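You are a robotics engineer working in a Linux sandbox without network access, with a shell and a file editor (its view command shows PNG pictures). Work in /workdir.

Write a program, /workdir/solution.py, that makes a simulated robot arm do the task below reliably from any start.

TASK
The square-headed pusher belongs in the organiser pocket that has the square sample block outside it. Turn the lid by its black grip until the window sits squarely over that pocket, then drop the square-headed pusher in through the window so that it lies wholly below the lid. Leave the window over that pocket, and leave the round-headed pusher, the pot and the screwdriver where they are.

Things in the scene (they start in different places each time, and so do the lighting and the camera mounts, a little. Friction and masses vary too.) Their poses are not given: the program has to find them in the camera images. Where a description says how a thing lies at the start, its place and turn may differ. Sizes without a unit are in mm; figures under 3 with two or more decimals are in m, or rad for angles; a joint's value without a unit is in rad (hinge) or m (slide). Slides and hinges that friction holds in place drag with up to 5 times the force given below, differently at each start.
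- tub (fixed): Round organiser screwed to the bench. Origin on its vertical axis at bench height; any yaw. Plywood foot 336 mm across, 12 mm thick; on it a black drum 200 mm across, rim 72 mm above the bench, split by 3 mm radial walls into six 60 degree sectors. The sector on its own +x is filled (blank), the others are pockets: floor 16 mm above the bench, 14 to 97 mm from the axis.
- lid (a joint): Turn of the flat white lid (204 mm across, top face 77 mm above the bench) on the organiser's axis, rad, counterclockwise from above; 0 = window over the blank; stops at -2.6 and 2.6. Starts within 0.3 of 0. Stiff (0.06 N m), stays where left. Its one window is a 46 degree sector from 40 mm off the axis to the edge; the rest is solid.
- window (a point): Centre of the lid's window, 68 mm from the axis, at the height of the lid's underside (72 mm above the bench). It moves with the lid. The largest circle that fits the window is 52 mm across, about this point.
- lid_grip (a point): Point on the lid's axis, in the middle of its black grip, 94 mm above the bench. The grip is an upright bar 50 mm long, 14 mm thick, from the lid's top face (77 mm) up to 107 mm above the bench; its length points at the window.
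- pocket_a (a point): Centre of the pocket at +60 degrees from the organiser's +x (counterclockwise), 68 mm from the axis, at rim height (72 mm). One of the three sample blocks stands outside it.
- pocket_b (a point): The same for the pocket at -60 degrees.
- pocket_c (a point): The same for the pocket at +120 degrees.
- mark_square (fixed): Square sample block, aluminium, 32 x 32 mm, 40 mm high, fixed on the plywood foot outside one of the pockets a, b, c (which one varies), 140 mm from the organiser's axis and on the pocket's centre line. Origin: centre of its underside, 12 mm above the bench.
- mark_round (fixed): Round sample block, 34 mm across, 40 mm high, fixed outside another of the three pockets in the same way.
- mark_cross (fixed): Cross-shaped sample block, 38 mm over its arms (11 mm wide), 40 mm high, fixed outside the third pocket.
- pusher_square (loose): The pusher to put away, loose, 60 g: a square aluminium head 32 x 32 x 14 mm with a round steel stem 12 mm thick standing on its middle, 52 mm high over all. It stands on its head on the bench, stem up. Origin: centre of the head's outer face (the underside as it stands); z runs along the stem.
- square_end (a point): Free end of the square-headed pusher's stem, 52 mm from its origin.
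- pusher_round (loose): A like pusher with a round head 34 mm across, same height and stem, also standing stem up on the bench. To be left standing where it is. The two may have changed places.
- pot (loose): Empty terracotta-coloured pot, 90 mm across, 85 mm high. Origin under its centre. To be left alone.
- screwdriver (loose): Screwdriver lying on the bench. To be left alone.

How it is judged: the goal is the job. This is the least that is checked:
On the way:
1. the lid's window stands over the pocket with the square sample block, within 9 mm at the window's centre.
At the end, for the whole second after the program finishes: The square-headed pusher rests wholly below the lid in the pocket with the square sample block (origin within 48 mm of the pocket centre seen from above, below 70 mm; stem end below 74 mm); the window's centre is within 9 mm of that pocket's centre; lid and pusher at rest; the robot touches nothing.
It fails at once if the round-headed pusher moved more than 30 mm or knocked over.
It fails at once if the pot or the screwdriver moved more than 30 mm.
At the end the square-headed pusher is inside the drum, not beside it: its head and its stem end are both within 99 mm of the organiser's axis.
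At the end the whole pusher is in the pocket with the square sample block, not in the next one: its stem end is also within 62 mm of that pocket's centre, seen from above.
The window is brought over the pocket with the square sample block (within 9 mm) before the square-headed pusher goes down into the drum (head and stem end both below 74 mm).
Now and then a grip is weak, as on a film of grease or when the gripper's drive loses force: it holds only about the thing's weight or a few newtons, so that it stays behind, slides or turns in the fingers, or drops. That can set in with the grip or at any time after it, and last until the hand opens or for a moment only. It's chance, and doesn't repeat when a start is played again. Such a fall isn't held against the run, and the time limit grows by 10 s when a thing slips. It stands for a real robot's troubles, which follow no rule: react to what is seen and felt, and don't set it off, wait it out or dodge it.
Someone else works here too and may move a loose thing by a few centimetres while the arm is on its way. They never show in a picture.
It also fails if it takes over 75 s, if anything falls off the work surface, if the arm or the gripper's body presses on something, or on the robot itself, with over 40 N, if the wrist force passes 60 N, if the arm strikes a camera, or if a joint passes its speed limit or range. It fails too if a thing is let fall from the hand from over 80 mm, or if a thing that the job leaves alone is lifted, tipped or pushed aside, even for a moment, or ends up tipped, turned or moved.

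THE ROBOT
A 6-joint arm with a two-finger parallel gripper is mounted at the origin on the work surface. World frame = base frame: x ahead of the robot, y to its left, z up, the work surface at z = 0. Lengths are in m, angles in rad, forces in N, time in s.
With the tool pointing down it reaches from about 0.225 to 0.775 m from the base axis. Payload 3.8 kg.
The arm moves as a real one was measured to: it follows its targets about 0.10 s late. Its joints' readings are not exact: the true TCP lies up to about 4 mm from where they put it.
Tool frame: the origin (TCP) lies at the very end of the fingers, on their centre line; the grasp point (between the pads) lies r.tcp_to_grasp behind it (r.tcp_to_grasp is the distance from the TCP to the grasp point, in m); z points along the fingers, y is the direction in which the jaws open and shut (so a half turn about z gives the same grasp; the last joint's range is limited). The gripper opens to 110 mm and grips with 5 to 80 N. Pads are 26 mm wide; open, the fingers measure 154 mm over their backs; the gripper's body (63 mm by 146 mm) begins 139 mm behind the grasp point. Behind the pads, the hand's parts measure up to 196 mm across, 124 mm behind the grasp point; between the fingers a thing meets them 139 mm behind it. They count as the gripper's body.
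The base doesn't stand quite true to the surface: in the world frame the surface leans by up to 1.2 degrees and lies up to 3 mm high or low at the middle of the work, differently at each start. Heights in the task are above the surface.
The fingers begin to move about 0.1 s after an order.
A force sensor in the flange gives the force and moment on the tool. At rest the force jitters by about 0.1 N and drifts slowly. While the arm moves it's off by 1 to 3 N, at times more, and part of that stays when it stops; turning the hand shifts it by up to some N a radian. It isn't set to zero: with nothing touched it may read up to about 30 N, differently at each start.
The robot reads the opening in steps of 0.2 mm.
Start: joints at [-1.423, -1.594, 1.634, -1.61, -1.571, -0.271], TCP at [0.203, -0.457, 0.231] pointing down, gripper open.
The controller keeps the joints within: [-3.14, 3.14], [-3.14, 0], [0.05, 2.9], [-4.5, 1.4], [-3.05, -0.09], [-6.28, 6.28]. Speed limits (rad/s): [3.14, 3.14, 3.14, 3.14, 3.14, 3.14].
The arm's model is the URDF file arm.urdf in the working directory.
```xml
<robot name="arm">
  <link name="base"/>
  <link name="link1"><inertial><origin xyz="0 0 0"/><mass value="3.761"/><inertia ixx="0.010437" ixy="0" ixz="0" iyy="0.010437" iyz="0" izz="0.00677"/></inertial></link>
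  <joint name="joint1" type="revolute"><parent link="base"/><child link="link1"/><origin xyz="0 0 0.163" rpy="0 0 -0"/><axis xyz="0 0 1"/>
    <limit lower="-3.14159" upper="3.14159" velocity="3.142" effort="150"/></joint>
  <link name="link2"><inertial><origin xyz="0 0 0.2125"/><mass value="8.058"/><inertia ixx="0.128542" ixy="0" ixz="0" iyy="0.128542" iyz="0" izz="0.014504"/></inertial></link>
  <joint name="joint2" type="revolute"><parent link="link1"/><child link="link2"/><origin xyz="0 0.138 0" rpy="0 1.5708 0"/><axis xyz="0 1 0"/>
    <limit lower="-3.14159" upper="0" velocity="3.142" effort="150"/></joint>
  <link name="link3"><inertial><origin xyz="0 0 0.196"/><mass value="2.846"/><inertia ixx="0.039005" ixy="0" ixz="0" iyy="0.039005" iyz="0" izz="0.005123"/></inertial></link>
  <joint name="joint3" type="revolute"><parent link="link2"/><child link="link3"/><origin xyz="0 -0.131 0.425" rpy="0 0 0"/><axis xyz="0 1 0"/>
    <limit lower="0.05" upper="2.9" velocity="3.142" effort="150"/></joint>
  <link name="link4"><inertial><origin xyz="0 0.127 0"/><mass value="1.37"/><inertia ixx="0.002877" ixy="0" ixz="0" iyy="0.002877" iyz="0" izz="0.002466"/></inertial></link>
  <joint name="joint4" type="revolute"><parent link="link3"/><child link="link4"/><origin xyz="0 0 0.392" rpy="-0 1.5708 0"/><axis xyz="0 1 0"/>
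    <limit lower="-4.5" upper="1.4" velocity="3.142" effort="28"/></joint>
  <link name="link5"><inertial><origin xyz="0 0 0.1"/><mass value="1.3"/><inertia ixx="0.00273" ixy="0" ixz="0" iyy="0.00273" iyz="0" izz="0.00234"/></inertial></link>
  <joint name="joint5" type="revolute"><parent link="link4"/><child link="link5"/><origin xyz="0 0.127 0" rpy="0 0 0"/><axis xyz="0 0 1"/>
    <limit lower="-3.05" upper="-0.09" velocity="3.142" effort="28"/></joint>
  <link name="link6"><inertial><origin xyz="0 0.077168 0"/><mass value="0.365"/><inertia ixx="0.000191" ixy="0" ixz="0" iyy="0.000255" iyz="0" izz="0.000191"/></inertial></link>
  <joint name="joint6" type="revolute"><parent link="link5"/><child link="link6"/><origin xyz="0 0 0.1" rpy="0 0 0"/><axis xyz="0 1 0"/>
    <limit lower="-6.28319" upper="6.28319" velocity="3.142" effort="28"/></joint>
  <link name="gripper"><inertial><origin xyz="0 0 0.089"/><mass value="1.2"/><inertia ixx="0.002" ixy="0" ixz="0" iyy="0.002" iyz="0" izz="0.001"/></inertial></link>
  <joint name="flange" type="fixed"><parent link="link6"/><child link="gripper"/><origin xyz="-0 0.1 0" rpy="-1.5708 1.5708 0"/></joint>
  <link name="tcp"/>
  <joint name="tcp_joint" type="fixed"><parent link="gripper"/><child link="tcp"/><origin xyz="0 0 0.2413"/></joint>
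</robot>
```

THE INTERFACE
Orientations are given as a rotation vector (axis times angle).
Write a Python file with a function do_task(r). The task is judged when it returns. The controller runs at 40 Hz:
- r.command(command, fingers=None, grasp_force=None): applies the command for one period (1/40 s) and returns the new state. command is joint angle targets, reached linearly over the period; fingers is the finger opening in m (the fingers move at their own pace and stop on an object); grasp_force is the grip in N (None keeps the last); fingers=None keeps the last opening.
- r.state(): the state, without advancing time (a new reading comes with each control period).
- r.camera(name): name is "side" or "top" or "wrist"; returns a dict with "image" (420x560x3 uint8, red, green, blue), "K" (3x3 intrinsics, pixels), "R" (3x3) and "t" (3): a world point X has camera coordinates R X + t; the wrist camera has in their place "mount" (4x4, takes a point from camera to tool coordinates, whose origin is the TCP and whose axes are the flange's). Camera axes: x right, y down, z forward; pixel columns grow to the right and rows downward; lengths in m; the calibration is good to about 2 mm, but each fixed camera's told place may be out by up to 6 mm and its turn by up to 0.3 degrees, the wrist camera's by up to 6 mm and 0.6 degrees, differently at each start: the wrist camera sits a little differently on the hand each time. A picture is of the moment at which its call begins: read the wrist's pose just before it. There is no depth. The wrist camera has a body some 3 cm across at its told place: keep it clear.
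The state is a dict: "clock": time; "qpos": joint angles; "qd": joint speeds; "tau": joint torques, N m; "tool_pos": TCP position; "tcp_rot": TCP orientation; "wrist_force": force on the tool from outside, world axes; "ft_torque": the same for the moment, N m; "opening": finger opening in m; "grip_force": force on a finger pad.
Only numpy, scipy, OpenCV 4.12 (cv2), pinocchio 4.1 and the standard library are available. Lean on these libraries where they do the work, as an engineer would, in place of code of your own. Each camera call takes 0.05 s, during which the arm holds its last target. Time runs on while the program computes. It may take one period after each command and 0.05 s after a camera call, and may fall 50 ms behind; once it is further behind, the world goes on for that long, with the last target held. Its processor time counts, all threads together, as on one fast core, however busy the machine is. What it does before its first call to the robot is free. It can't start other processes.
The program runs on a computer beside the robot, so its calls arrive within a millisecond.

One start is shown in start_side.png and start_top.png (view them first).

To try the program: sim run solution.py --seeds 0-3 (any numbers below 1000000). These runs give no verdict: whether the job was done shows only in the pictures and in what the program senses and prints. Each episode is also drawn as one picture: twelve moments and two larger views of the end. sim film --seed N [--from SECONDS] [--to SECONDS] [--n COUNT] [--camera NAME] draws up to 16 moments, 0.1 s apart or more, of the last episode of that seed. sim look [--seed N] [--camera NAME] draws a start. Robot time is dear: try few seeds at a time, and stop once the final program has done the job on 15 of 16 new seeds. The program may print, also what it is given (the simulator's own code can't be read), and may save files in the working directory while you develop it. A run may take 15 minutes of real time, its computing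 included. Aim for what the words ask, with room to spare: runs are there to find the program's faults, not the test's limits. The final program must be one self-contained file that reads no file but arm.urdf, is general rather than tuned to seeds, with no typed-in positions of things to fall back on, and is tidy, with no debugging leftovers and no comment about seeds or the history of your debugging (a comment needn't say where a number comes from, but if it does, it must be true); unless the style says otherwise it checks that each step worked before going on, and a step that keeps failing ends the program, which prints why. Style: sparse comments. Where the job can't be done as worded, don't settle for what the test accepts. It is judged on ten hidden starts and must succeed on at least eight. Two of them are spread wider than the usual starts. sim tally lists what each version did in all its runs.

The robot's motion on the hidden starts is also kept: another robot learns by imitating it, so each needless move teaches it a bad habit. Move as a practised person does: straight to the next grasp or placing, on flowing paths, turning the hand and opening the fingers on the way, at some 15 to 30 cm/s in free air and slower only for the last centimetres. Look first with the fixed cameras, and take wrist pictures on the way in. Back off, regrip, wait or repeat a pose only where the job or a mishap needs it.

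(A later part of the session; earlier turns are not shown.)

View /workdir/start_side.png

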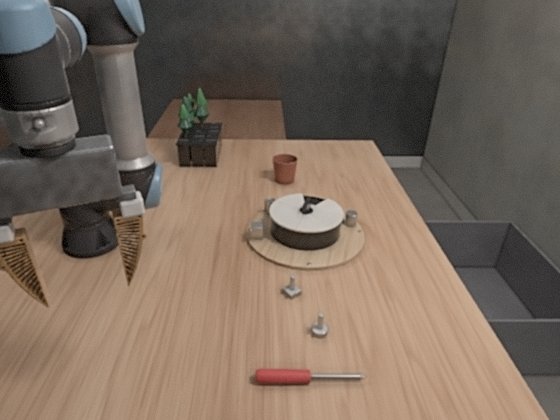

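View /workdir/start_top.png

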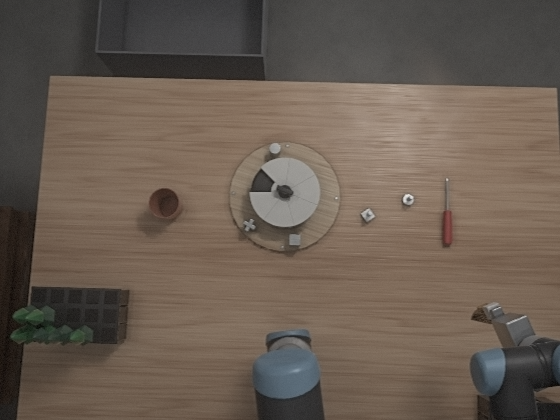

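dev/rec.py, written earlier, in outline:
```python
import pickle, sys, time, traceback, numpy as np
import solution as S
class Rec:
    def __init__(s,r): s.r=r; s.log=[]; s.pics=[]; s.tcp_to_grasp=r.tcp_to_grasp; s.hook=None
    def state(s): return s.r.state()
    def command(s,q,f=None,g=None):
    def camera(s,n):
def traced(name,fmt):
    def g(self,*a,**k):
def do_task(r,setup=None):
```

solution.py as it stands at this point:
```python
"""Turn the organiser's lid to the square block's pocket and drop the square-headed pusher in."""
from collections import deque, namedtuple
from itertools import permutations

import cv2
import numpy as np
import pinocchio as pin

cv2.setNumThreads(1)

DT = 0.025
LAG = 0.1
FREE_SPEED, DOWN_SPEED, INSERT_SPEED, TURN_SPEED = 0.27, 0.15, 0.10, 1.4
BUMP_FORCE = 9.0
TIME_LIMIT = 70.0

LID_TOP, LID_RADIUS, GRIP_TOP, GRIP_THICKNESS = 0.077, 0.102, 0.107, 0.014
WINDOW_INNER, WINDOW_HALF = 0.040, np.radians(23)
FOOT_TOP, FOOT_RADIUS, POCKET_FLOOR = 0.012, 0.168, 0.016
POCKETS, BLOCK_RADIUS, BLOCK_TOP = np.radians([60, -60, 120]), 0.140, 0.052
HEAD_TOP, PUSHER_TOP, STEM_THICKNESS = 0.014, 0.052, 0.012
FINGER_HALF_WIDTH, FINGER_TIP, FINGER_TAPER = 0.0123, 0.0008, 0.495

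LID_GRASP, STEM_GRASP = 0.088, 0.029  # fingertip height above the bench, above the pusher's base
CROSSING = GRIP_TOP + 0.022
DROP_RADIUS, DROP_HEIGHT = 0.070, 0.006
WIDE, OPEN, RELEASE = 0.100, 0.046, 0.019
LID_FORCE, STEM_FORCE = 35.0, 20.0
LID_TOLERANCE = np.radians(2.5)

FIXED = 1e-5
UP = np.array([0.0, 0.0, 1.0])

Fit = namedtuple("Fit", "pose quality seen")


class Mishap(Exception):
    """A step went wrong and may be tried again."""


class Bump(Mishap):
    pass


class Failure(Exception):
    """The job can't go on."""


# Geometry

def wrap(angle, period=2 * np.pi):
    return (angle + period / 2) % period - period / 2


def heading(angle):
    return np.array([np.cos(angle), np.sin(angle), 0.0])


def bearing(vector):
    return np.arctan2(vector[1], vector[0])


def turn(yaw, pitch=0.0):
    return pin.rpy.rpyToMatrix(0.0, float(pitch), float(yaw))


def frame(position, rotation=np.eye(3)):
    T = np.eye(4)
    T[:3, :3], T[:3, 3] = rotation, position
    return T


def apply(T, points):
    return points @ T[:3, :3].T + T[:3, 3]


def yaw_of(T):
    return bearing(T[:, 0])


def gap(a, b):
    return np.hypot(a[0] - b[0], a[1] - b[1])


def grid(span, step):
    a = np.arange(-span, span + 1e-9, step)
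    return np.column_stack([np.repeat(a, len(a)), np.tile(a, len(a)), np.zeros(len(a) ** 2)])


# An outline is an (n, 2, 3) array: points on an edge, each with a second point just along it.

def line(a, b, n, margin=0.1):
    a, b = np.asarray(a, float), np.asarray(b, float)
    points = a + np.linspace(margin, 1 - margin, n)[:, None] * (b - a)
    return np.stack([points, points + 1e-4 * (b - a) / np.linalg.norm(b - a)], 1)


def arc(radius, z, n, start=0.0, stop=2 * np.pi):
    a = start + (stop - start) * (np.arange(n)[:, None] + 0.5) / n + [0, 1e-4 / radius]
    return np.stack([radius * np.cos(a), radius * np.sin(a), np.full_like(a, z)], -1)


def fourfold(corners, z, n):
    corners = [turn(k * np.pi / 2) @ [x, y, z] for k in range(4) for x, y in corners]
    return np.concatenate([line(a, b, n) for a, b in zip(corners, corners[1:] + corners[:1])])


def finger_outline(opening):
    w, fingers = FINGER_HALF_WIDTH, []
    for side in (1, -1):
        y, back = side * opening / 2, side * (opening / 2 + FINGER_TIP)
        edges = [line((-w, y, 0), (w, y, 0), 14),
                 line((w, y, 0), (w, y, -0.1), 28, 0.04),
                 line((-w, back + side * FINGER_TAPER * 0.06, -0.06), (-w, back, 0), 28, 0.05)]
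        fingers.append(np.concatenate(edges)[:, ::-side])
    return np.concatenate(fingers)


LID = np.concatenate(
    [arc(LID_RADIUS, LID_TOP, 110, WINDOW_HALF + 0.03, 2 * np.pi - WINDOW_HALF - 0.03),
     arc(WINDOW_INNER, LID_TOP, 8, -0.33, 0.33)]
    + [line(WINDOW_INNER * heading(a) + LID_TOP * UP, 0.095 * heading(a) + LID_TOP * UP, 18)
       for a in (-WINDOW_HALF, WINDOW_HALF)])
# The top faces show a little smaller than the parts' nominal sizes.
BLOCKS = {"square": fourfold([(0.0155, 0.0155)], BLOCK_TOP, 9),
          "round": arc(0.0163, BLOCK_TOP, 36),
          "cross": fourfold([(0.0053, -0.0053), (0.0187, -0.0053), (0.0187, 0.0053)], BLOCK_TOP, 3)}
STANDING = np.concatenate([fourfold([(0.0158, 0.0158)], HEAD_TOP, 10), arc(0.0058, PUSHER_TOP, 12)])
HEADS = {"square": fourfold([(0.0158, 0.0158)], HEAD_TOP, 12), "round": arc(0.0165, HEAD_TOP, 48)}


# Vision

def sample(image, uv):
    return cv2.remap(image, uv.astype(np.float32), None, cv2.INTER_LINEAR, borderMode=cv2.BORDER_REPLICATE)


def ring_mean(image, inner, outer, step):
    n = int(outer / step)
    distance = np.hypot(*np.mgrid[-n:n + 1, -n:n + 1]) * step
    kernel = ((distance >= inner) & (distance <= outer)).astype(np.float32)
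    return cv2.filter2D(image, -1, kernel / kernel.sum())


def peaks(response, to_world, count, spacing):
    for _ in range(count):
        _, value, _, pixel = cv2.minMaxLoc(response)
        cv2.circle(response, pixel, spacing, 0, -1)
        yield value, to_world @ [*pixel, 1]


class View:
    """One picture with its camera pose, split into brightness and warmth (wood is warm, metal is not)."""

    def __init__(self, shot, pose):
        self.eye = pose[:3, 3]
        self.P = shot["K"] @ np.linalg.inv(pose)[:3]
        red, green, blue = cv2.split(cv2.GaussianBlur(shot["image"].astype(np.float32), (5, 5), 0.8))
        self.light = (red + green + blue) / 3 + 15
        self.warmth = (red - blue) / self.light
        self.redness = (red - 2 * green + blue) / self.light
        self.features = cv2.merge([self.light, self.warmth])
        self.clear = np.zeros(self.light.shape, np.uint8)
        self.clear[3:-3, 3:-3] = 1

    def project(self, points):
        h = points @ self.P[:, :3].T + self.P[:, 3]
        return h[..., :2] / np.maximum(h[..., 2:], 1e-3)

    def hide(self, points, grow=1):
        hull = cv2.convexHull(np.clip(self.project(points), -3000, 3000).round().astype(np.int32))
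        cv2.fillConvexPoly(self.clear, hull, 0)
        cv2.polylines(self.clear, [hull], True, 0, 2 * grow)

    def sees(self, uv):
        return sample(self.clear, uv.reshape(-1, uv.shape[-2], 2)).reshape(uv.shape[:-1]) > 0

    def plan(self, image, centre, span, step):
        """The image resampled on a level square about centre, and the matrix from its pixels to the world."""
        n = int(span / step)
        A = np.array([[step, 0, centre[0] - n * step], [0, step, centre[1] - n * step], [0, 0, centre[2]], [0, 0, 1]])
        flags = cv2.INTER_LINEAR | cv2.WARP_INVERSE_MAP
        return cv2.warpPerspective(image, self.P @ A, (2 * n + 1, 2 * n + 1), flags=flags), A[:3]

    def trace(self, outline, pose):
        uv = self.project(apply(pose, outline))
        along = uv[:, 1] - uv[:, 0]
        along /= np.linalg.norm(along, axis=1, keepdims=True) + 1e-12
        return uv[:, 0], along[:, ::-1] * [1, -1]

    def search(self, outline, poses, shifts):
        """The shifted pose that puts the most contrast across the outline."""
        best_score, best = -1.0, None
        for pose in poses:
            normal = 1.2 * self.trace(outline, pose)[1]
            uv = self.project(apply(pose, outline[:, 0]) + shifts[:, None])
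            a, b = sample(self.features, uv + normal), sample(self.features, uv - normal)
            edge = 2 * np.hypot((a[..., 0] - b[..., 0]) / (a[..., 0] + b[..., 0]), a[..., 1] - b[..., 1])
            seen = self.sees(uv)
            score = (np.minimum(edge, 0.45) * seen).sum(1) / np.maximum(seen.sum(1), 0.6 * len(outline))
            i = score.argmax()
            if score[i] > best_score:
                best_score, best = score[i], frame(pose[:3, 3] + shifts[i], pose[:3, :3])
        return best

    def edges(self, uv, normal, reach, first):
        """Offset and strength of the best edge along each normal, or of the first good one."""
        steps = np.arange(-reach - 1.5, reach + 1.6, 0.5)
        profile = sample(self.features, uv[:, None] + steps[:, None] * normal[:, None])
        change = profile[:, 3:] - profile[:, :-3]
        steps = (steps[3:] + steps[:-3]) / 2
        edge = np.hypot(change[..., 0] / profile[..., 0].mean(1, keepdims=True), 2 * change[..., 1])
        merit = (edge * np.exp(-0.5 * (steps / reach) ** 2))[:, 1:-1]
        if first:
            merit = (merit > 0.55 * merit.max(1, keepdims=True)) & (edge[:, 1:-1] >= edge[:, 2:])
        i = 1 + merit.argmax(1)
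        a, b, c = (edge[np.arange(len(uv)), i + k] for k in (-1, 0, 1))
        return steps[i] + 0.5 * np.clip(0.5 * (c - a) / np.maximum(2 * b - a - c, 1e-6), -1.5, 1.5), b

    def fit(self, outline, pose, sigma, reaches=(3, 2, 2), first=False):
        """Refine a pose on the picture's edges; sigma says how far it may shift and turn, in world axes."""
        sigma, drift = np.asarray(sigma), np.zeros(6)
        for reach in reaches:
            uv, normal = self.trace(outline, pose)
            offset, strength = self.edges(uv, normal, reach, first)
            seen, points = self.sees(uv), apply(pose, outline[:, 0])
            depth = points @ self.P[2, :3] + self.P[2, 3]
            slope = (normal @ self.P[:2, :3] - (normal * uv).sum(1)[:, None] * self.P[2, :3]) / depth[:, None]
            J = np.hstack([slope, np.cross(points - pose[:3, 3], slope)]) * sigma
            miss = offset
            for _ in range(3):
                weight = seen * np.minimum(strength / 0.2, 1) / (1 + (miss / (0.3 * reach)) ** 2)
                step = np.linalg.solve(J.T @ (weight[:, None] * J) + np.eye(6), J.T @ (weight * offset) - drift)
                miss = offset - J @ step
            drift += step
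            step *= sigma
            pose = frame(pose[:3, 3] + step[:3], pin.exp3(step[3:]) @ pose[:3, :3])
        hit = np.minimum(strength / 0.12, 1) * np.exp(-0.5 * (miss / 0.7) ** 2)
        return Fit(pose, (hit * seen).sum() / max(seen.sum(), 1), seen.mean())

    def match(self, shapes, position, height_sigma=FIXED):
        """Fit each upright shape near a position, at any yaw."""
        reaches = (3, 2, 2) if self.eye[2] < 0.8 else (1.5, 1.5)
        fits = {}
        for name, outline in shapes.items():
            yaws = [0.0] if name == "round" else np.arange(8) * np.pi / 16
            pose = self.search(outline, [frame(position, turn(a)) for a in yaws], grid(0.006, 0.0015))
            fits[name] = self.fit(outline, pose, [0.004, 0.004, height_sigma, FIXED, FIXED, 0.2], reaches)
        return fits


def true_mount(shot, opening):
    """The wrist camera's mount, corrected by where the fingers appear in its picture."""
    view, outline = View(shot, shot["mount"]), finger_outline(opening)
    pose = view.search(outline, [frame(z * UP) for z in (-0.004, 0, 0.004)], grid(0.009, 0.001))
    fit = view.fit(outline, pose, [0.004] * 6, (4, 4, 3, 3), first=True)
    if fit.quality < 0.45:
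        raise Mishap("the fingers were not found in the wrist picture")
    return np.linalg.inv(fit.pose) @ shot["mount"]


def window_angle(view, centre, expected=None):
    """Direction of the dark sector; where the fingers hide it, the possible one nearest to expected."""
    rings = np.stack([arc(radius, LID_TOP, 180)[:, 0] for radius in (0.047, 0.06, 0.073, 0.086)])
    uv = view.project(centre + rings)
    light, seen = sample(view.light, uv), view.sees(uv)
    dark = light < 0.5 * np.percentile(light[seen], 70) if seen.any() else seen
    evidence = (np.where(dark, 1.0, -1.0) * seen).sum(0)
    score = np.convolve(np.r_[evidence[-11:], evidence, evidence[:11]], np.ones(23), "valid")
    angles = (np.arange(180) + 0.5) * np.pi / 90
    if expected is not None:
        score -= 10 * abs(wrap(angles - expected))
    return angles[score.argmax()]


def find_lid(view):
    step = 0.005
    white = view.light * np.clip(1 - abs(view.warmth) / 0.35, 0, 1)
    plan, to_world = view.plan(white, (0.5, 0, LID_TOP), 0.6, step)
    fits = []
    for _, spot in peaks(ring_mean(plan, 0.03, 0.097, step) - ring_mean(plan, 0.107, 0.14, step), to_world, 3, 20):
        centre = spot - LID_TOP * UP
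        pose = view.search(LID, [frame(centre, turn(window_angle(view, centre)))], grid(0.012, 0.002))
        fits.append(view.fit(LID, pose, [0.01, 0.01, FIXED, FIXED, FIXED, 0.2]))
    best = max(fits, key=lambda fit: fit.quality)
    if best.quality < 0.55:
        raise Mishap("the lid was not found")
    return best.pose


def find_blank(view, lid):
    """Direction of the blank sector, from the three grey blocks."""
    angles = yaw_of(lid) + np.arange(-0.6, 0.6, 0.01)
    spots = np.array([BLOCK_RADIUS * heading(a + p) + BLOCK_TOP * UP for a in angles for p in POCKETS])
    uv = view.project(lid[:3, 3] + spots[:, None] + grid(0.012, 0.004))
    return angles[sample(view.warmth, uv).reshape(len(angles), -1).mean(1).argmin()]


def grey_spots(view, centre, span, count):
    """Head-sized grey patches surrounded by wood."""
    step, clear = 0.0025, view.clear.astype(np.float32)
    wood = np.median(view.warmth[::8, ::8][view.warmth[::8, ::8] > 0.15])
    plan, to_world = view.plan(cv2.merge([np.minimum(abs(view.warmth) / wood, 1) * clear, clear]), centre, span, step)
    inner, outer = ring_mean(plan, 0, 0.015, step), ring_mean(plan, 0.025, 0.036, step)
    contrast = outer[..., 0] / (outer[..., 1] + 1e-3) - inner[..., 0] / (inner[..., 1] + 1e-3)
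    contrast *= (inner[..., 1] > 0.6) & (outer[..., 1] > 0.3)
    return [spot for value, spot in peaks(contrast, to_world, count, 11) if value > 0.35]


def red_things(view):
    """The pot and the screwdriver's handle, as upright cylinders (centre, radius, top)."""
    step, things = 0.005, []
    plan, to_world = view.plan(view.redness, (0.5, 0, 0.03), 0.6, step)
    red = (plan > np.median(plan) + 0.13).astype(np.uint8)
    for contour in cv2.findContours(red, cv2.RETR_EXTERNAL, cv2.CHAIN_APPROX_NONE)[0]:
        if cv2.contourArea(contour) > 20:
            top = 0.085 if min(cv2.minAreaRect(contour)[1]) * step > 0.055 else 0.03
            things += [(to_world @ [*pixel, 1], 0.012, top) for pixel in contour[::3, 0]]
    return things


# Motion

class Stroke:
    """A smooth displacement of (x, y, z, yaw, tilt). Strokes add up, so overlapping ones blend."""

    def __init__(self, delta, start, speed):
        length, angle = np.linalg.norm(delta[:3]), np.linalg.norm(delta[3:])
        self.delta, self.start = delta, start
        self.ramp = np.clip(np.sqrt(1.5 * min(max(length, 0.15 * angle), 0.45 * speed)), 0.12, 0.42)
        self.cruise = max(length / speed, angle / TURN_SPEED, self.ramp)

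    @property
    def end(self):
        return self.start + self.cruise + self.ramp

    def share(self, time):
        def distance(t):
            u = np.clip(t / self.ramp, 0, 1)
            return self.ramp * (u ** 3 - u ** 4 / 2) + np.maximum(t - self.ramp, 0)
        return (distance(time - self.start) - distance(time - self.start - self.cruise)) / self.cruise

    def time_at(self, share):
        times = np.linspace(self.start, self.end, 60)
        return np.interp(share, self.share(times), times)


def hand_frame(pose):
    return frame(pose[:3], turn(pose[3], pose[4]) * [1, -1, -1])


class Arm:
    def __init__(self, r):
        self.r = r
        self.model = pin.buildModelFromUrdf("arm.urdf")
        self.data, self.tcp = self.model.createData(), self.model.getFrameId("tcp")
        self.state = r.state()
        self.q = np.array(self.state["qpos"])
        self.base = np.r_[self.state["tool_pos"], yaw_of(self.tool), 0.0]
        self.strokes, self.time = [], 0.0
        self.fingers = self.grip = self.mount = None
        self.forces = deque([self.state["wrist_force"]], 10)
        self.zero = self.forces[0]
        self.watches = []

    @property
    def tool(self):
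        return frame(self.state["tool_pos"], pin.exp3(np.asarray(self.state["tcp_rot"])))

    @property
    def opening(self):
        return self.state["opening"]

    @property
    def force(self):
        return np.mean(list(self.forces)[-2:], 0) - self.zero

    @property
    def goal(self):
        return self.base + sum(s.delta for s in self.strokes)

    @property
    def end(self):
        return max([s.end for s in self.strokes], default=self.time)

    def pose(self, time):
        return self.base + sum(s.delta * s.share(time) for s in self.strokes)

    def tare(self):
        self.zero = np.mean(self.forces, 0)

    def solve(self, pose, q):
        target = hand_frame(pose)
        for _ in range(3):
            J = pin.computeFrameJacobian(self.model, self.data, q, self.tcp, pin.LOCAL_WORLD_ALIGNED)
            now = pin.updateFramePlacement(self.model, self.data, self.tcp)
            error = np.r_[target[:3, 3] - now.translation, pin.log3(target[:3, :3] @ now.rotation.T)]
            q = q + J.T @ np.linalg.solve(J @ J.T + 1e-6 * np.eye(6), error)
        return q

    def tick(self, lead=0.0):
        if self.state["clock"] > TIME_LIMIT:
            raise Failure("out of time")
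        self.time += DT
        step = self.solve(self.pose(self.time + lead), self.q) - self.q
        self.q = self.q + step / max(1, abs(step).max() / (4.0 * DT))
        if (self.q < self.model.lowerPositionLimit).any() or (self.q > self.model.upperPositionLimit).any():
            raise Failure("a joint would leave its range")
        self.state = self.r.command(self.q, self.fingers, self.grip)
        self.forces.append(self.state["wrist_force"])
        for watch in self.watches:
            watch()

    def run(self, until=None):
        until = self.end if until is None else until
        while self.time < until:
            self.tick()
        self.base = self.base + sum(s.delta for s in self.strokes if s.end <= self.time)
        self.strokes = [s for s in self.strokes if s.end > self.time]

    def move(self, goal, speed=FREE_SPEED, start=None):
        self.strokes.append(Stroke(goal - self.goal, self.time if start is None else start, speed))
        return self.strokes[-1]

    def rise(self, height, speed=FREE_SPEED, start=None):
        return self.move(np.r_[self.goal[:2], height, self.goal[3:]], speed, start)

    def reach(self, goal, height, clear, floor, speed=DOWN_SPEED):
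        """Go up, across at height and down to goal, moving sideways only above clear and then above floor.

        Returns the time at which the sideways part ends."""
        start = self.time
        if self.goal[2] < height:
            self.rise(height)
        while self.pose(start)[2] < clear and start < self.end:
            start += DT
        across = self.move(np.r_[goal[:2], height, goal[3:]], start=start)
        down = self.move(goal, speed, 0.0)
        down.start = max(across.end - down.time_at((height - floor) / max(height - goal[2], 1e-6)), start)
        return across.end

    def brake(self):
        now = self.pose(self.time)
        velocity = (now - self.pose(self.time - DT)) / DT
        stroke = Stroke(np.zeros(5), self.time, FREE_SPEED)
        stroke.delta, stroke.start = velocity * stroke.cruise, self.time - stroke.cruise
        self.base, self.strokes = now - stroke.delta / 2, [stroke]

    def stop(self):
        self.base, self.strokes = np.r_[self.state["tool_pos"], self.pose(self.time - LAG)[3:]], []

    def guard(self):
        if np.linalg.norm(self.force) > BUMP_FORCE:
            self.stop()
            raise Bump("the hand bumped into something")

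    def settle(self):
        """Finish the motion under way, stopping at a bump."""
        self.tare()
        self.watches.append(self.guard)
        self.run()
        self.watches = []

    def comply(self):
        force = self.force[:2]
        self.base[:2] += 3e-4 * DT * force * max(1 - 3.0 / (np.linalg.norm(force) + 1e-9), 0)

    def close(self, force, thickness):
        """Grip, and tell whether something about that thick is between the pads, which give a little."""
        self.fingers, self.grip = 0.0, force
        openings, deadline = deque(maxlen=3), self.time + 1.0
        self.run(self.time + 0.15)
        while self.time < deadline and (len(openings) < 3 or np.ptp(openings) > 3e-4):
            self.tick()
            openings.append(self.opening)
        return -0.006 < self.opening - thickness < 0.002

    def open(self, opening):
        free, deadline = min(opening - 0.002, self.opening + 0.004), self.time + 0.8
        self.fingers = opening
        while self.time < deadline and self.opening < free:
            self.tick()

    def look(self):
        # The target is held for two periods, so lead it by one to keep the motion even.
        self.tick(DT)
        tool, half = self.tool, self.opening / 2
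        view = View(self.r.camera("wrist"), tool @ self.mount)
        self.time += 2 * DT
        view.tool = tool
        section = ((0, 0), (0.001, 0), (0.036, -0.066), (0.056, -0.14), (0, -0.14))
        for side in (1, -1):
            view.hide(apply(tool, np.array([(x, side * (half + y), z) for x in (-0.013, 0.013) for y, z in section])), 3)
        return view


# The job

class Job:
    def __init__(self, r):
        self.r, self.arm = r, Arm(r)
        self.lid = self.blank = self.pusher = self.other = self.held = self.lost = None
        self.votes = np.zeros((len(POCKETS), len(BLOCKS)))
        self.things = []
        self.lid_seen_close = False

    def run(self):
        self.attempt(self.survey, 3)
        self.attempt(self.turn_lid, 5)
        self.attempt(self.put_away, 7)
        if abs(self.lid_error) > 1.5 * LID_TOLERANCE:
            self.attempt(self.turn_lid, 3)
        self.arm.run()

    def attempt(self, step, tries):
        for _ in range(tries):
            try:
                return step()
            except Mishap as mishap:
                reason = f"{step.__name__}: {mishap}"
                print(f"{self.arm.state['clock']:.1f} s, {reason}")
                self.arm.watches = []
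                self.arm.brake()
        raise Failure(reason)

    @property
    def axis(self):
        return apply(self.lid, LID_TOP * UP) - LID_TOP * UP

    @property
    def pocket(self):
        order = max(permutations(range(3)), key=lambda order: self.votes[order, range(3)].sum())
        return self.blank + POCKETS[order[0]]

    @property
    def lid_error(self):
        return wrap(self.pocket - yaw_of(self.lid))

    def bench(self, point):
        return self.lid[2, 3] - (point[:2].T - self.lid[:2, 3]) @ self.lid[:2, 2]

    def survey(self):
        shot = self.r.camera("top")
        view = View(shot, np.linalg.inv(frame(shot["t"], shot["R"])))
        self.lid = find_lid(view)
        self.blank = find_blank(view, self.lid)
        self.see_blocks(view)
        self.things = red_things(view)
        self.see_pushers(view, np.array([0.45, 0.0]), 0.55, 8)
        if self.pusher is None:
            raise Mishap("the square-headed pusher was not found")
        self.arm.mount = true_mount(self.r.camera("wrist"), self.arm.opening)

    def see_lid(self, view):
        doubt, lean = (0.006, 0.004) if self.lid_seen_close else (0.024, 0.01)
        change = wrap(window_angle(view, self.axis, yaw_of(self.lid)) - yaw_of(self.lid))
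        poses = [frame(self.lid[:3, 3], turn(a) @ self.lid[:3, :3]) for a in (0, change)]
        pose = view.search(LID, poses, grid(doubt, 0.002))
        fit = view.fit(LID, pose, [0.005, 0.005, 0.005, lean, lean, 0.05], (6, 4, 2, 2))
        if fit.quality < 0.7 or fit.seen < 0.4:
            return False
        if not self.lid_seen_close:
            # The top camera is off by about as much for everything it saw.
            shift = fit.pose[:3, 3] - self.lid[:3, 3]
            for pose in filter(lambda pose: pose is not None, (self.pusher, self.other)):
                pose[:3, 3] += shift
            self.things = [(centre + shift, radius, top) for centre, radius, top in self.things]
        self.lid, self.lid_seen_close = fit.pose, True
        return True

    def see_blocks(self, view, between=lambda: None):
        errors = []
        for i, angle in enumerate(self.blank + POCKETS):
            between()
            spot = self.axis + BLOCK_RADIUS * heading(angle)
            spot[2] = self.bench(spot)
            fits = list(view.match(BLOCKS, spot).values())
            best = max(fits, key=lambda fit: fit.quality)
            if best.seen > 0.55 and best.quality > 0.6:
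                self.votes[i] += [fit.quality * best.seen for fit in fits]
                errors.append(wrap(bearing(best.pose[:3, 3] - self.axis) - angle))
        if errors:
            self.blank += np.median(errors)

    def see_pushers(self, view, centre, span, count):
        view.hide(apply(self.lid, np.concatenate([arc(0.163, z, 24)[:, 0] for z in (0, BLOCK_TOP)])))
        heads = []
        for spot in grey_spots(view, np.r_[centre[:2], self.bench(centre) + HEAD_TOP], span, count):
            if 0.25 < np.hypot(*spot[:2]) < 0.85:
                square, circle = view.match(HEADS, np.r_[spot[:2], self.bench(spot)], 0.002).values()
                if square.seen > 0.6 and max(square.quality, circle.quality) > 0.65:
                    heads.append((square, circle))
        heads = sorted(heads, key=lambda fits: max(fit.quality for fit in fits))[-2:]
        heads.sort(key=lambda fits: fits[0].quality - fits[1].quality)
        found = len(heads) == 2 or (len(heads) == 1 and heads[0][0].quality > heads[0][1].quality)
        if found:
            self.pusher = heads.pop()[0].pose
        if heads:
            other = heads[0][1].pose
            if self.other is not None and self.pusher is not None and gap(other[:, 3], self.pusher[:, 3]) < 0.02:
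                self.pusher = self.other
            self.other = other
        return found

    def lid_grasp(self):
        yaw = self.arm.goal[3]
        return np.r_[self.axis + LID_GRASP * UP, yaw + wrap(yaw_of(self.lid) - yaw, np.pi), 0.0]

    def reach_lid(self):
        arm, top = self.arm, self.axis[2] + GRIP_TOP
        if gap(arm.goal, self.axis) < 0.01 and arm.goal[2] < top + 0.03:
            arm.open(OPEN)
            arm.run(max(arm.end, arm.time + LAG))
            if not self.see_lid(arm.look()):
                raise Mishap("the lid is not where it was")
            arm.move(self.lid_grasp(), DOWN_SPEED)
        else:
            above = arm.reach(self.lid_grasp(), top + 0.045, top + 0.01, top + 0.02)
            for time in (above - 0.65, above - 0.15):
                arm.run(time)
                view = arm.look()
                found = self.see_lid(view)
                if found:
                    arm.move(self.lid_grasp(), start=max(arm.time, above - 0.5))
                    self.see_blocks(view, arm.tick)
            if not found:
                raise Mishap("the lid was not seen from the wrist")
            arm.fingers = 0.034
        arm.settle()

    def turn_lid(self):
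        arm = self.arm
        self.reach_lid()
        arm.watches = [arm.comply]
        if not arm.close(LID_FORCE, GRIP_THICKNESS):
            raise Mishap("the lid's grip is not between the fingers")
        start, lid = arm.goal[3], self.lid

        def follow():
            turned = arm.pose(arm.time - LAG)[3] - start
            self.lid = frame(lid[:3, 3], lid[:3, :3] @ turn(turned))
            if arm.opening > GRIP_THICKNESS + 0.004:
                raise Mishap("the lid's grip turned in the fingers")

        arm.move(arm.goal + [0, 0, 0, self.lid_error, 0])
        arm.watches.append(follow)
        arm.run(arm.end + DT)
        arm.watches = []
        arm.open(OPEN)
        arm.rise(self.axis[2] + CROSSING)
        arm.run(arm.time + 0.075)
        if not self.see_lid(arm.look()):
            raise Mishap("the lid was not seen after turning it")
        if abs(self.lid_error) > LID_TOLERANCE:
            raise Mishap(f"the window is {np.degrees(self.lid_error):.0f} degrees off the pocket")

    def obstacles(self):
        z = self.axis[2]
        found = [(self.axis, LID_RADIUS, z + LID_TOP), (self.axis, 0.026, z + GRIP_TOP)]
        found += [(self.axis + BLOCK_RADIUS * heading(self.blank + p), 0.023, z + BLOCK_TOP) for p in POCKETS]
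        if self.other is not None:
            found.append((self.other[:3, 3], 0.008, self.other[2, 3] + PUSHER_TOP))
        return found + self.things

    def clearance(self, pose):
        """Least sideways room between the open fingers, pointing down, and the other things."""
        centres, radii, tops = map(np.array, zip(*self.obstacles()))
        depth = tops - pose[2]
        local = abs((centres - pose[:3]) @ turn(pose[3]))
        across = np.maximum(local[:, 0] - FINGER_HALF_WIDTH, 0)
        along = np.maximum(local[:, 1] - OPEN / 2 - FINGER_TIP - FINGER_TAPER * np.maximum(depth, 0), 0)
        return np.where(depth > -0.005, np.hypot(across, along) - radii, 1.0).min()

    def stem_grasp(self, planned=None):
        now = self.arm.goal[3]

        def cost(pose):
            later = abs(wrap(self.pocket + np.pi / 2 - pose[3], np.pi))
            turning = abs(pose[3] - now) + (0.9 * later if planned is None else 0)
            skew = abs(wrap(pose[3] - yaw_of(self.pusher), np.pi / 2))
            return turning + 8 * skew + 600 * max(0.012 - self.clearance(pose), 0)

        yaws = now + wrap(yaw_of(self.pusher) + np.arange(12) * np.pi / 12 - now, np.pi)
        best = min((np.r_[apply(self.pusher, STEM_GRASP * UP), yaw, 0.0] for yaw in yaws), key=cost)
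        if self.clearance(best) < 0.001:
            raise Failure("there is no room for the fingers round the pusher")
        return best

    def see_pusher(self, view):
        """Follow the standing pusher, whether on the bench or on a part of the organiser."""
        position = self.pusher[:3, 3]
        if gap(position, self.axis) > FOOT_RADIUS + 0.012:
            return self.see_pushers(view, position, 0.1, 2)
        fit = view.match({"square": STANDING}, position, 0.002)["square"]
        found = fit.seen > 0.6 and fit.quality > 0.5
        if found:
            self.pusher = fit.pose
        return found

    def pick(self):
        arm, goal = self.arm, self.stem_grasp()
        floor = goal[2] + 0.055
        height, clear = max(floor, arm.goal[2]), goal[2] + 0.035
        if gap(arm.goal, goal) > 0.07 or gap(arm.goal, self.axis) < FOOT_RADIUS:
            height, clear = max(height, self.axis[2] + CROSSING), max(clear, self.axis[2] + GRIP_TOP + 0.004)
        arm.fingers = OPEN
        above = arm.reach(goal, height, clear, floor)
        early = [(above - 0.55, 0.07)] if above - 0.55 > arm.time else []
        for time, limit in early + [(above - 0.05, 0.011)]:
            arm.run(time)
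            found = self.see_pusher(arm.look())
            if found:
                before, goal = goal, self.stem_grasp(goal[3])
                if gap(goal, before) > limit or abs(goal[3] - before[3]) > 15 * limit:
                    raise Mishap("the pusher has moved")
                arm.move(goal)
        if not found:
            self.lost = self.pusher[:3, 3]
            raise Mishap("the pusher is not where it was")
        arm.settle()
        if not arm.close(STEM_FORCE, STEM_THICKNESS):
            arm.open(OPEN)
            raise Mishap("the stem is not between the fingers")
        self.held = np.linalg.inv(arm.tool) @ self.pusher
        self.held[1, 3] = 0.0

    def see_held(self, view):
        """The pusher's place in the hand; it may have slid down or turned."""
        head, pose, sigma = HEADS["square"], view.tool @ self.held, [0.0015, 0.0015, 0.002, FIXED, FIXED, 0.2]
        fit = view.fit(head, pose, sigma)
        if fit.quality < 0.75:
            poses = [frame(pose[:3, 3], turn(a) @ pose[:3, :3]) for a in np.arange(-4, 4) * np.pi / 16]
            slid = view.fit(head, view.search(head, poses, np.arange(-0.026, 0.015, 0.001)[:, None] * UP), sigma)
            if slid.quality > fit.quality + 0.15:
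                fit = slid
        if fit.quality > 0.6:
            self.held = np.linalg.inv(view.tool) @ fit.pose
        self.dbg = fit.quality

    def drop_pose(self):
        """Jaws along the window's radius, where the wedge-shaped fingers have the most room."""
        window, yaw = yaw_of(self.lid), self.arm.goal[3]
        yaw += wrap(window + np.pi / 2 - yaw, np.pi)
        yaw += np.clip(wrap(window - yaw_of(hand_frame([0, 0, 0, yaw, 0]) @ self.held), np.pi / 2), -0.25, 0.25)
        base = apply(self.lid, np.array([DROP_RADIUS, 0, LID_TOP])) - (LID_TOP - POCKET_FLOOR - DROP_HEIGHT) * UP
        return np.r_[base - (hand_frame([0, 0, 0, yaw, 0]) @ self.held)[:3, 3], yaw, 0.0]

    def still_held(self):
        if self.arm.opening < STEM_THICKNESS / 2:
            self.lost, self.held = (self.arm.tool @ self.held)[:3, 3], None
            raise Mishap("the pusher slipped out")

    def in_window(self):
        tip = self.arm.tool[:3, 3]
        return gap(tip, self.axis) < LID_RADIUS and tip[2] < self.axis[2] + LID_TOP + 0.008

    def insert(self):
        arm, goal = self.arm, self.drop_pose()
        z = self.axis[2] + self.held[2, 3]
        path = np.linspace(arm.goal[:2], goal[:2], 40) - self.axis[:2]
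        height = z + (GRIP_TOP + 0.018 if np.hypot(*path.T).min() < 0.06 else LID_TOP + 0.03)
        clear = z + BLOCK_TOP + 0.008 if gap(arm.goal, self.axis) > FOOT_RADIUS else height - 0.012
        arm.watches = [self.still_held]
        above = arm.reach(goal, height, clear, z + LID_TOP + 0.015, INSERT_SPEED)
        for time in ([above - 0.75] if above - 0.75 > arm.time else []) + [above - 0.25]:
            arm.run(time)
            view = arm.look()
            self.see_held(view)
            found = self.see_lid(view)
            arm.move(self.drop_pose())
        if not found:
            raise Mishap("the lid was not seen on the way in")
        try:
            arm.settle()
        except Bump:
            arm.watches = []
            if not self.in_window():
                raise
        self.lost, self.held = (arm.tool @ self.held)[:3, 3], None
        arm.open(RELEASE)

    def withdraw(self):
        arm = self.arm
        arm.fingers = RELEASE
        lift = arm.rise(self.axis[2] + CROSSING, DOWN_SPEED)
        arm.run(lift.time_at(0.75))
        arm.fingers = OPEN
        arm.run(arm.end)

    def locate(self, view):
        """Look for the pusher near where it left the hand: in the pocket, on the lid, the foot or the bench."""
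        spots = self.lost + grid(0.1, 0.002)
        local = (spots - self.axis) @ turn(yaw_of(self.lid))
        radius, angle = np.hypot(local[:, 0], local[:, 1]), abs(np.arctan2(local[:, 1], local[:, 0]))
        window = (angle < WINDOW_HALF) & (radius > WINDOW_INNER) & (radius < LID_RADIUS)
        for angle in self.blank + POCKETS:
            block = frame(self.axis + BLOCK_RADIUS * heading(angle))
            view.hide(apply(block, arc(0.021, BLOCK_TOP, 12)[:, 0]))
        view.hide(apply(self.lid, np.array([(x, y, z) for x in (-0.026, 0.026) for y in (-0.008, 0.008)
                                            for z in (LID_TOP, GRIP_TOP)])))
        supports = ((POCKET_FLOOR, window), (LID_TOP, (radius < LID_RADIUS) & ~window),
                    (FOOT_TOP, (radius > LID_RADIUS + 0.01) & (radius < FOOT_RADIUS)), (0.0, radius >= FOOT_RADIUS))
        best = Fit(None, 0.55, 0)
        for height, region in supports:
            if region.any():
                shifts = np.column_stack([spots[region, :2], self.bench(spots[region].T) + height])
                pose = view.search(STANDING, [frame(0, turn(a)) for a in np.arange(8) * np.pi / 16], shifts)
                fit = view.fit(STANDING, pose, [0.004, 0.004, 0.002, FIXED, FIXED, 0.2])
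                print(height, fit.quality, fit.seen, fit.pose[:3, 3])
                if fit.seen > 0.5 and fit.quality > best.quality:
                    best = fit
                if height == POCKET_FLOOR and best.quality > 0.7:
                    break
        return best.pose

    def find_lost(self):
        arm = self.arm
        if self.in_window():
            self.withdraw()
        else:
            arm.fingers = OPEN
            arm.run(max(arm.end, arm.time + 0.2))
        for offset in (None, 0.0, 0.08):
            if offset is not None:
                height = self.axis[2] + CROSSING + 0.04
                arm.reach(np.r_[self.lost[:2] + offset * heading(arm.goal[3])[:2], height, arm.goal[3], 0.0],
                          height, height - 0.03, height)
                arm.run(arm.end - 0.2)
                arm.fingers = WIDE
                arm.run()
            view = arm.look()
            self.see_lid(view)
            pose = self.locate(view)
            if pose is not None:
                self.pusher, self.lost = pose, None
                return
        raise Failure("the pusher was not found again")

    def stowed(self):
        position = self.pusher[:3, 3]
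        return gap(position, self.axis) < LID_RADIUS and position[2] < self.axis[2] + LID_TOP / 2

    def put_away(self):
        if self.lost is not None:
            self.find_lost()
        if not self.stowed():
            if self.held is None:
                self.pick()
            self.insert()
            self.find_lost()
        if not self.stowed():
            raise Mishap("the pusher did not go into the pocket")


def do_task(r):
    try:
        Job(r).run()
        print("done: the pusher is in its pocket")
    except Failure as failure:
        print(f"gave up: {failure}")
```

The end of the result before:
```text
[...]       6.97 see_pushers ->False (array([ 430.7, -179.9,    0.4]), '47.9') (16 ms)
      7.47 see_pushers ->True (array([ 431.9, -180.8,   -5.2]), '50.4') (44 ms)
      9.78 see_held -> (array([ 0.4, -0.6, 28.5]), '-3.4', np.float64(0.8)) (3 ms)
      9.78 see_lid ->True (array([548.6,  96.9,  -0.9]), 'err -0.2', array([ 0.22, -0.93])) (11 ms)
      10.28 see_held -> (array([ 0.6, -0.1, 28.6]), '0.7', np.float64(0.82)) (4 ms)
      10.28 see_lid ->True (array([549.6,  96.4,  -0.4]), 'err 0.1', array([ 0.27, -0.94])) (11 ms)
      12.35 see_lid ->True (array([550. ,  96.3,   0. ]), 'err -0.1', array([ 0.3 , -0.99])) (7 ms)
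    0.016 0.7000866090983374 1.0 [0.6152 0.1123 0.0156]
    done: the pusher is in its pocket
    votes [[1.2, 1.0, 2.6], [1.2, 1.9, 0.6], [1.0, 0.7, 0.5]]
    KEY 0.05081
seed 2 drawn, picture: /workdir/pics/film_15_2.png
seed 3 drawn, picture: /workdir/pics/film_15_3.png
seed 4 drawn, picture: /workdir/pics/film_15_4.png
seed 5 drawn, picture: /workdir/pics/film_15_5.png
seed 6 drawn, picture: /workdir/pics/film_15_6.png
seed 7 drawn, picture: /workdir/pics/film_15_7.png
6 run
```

```bash
cd /workdir; cat > dev/ends.py <<'E'
import sys,cv2,numpy as np
ims=[]
for f in sys.argv[1:]:
    im=cv2.imread(f); im=cv2.resize(im[675:],None,fx=.75,fy=.75,interpolation=cv2.INTER_AREA); cv2.putText(im,f.split('/')[-1],(4,330),0,.6,(0,255,0),2); ims.append(im)
ims+=[ims[0]*0]*(len(ims)%2)
cv2.imwrite('pics/ends.png',np.vstack([np.hstack(ims[i:i+2]) for i in range(0,len(ims),2)]))
E
python3 dev/ends.py pics/film_15_*.png
python3 - <<'E'
s=open('solution.py').read()
def rep(a,b):
    global s
    assert s.count(a)==1,a
    s=s.replace(a,b)
rep('''        early = [(above - 0.55, 0.07)] if above - 0.55 > arm.time else []
        for time, limit in early + [(above - 0.05, 0.011)]:
            arm.run(time)
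''','''        found = False
        for lead, limit, needed in ((0.55, 0.07, True), (0.3, 0.04, False), (0.05, 0.011, True)):
            if (found and not needed) or (lead > 0.1 and arm.time > above - lead):
                continue
            arm.run(above - lead)
''')
rep("view.tool @ self.held, [0.0015, 0.0015, 0.002, FIXED, FIXED, 0.2]","view.tool @ self.held, [0.0015, 0.0015, 0.002, FIXED, FIXED, 0.02]")
rep("best.quality > 0.7:\n                    break","best.quality > 0.6:\n                    break")
open('solution.py','w').write(s)
E
cat > dev/drop.py <<'E'
import sys,json; sys.path.insert(0,'/workdir/dev')
import rec, numpy as np
S=rec.S
def do_task(r):
    plan=json.load(open('/workdir/dev/plan.json'))
    def setup(j,R):
        st=dict(n=0,left=0)
        def hook(f,g):
            if st['left']>0: st['left']-=1; return .016,g
            if j.held is not None and st['n']<len(plan):
                kind,v=plan[st['n']]; p=j.arm.tool[:3,3]
                hit={'z':p[2]-j.pusher[2,3]>v,'gone':S.gap(p,j.pusher[:,3])>v,'axis':S.gap(p,j.axis)<v and p[2]>.1,'in':S.gap(p,j.axis)<.1 and p[2]<v}[kind]
                if hit: print('DROP',kind,v,'at %.2f'%j.arm.state['clock'],p); st['n']+=1; st['left']=5; return .016,g
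            return f,g
        R.hook=hook
    rec.do_task(r,setup)
E
echo '[["z",0.032],["gone",0.04],["axis",0.21],["axis",0.125]]' > dev/plan.json; sim run dev/drop.py --seeds 5-6
```

View /workdir/pics/ends.png

```text
seed 5: ran (16.47 s, 0.7 s of it while the program computed)
  peaks (forces smoothed over 0.04 s; joint_speed as a share of its limit): {'wrist_N': 5.31, 'joint_speed': 0.44}
  printed:
      0.00 see_pushers ->True (array([ 555.2, -332.2,   -0.1]), '22.1') (140 ms)
      2.65 see_lid ->True (array([517.2, 208.5,  -1. ]), 'err -60.2', array([ 0.17, -0.83])) (50 ms)
      3.15 see_lid ->True (array([517.5, 208.3,  -0.6]), 'err -59.8', array([ 0.31, -0.94])) (7 ms)
      5.40 see_lid ->True (array([517.9, 208.4,  -0.5]), 'err -0.2', array([ 0.21, -1.18])) (7 ms)
      7.47 see_pushers ->True (array([ 558.4, -332.8,  -11.2]), '21.3') (35 ms)
      7.97 see_pushers ->True (array([ 558.9, -332.5,  -11.7]), '21.0') (31 ms)
    DROP z 0.032 at 9.05 [ 0.5587 -0.3323  0.0211]
    9.4 s, put_away: the pusher slipped out
      9.60 see_lid ->False (array([517.9, 208.4,  -0.5]), 'err -0.2', array([ 0.21, -1.18])) (12 ms)
    0.0 0.7623523690538072 1.0 [ 0.5613 -0.3394 -0.0118]
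      10.07 see_pushers ->True (array([ 561.3, -339.5,  -11.5]), '20.8') (40 ms)
    DROP gone 0.04 at 12.09 [ 0.5549 -0.2989  0.1351]
    12.4 s, put_away: the pusher slipped out
      12.64 see_lid ->False (array([517.9, 208.4,  -0.5]), 'err -0.2', array([ 0.21, -1.18])) (11 ms)
    0.0 0.47396540147325517 1.0 [ 0.4807 -0.3015 -0.011 ]
      13.78 see_lid ->False (array([517.9, 208.4,  -0.5]), 'err -0.2', array([ 0.21, -1.18])) (8 ms)
    0.0 0.5002419408919095 1.0 [ 0.4805 -0.3011 -0.011 ]
      14.97 see_lid ->False (array([517.9, 208.4,  -0.5]), 'err -0.2', array([ 0.21, -1.18])) (8 ms)
    0.0 0.4814451063105511 1.0 [ 0.4799 -0.3013 -0.0112]
    gave up: the pusher was not found again
    votes [[1.7, 2.8, 0.9], [2.7, 1.6, 1.1], [0.7, 0.6, 0.8]]
    KEY 0.05229
seed 6: ran (15.97 s, 0.69 s of it while the program computed)
  peaks (forces smoothed over 0.04 s; joint_speed as a share of its limit): {'wrist_N': 7.89, 'joint_speed': 0.44}
  printed:
      0.00 see_pushers ->True (array([ 548. , -289.3,    0. ]), '89.7') (88 ms)
      2.50 see_lid ->True (array([451.9, 193.2,   1.3]), 'err -50.2', array([ 1.08, -0.36])) (52 ms)
      3.00 see_lid ->True (array([452.3, 192.9,   1.1]), 'err -50.1', array([ 1.22, -0.39])) (7 ms)
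      5.10 see_lid ->True (array([452.9, 193.2,   1.2]), 'err -0.3', array([ 1.24, -0.49])) (11 ms)
      6.97 see_pushers ->True (array([ 547.2, -282.6,   -5. ]), '88.3') (35 ms)
      7.47 see_pushers ->True (array([ 547.2, -281.6,   -4.4]), '88.3') (24 ms)
    DROP z 0.032 at 8.57 [ 0.5469 -0.2814  0.0285]
    8.9 s, put_away: the pusher slipped out
      9.12 see_lid ->False (array([452.9, 193.2,   1.2]), 'err -0.3', array([ 1.24, -0.49])) (11 ms)
    0.0 0.8361176618514933 1.0 [ 0.5553 -0.2816 -0.0047]
      9.59 see_pushers ->True (array([ 555.2, -281.6,   -4.1]), '88.0') (24 ms)
    DROP gone 0.04 at 11.59 [ 0.5469 -0.2414  0.1368]
    11.9 s, put_away: the pusher slipped out
      12.14 see_lid ->False (array([452.9, 193.2,   1.2]), 'err -0.3', array([ 1.24, -0.49])) (12 ms)
    0.0 0.46825164496397353 1.0 [ 0.4961 -0.2223 -0.0036]
      13.25 see_lid ->False (array([452.9, 193.2,   1.2]), 'err -0.3', array([ 1.24, -0.49])) (11 ms)
    0.0 0.46791003419185623 1.0 [ 0.4958 -0.2216 -0.0034]
      14.43 see_lid ->False (array([452.9, 193.2,   1.2]), 'err -0.3', array([ 1.24, -0.49])) (12 ms)
    0.0 0.44786152188269035 1.0 [ 0.4955 -0.2227 -0.0034]
    gave up: the pusher was not found again
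    votes [[0.9, 1.0, 1.8], [2.7, 1.6, 1.1], [0.8, 1.0, 0.3]]
    KEY 0.03158
seed 5 drawn, picture: /workdir/pics/film_17_5.png
seed 6 drawn, picture: /workdir/pics/film_17_6.png
2 run
```

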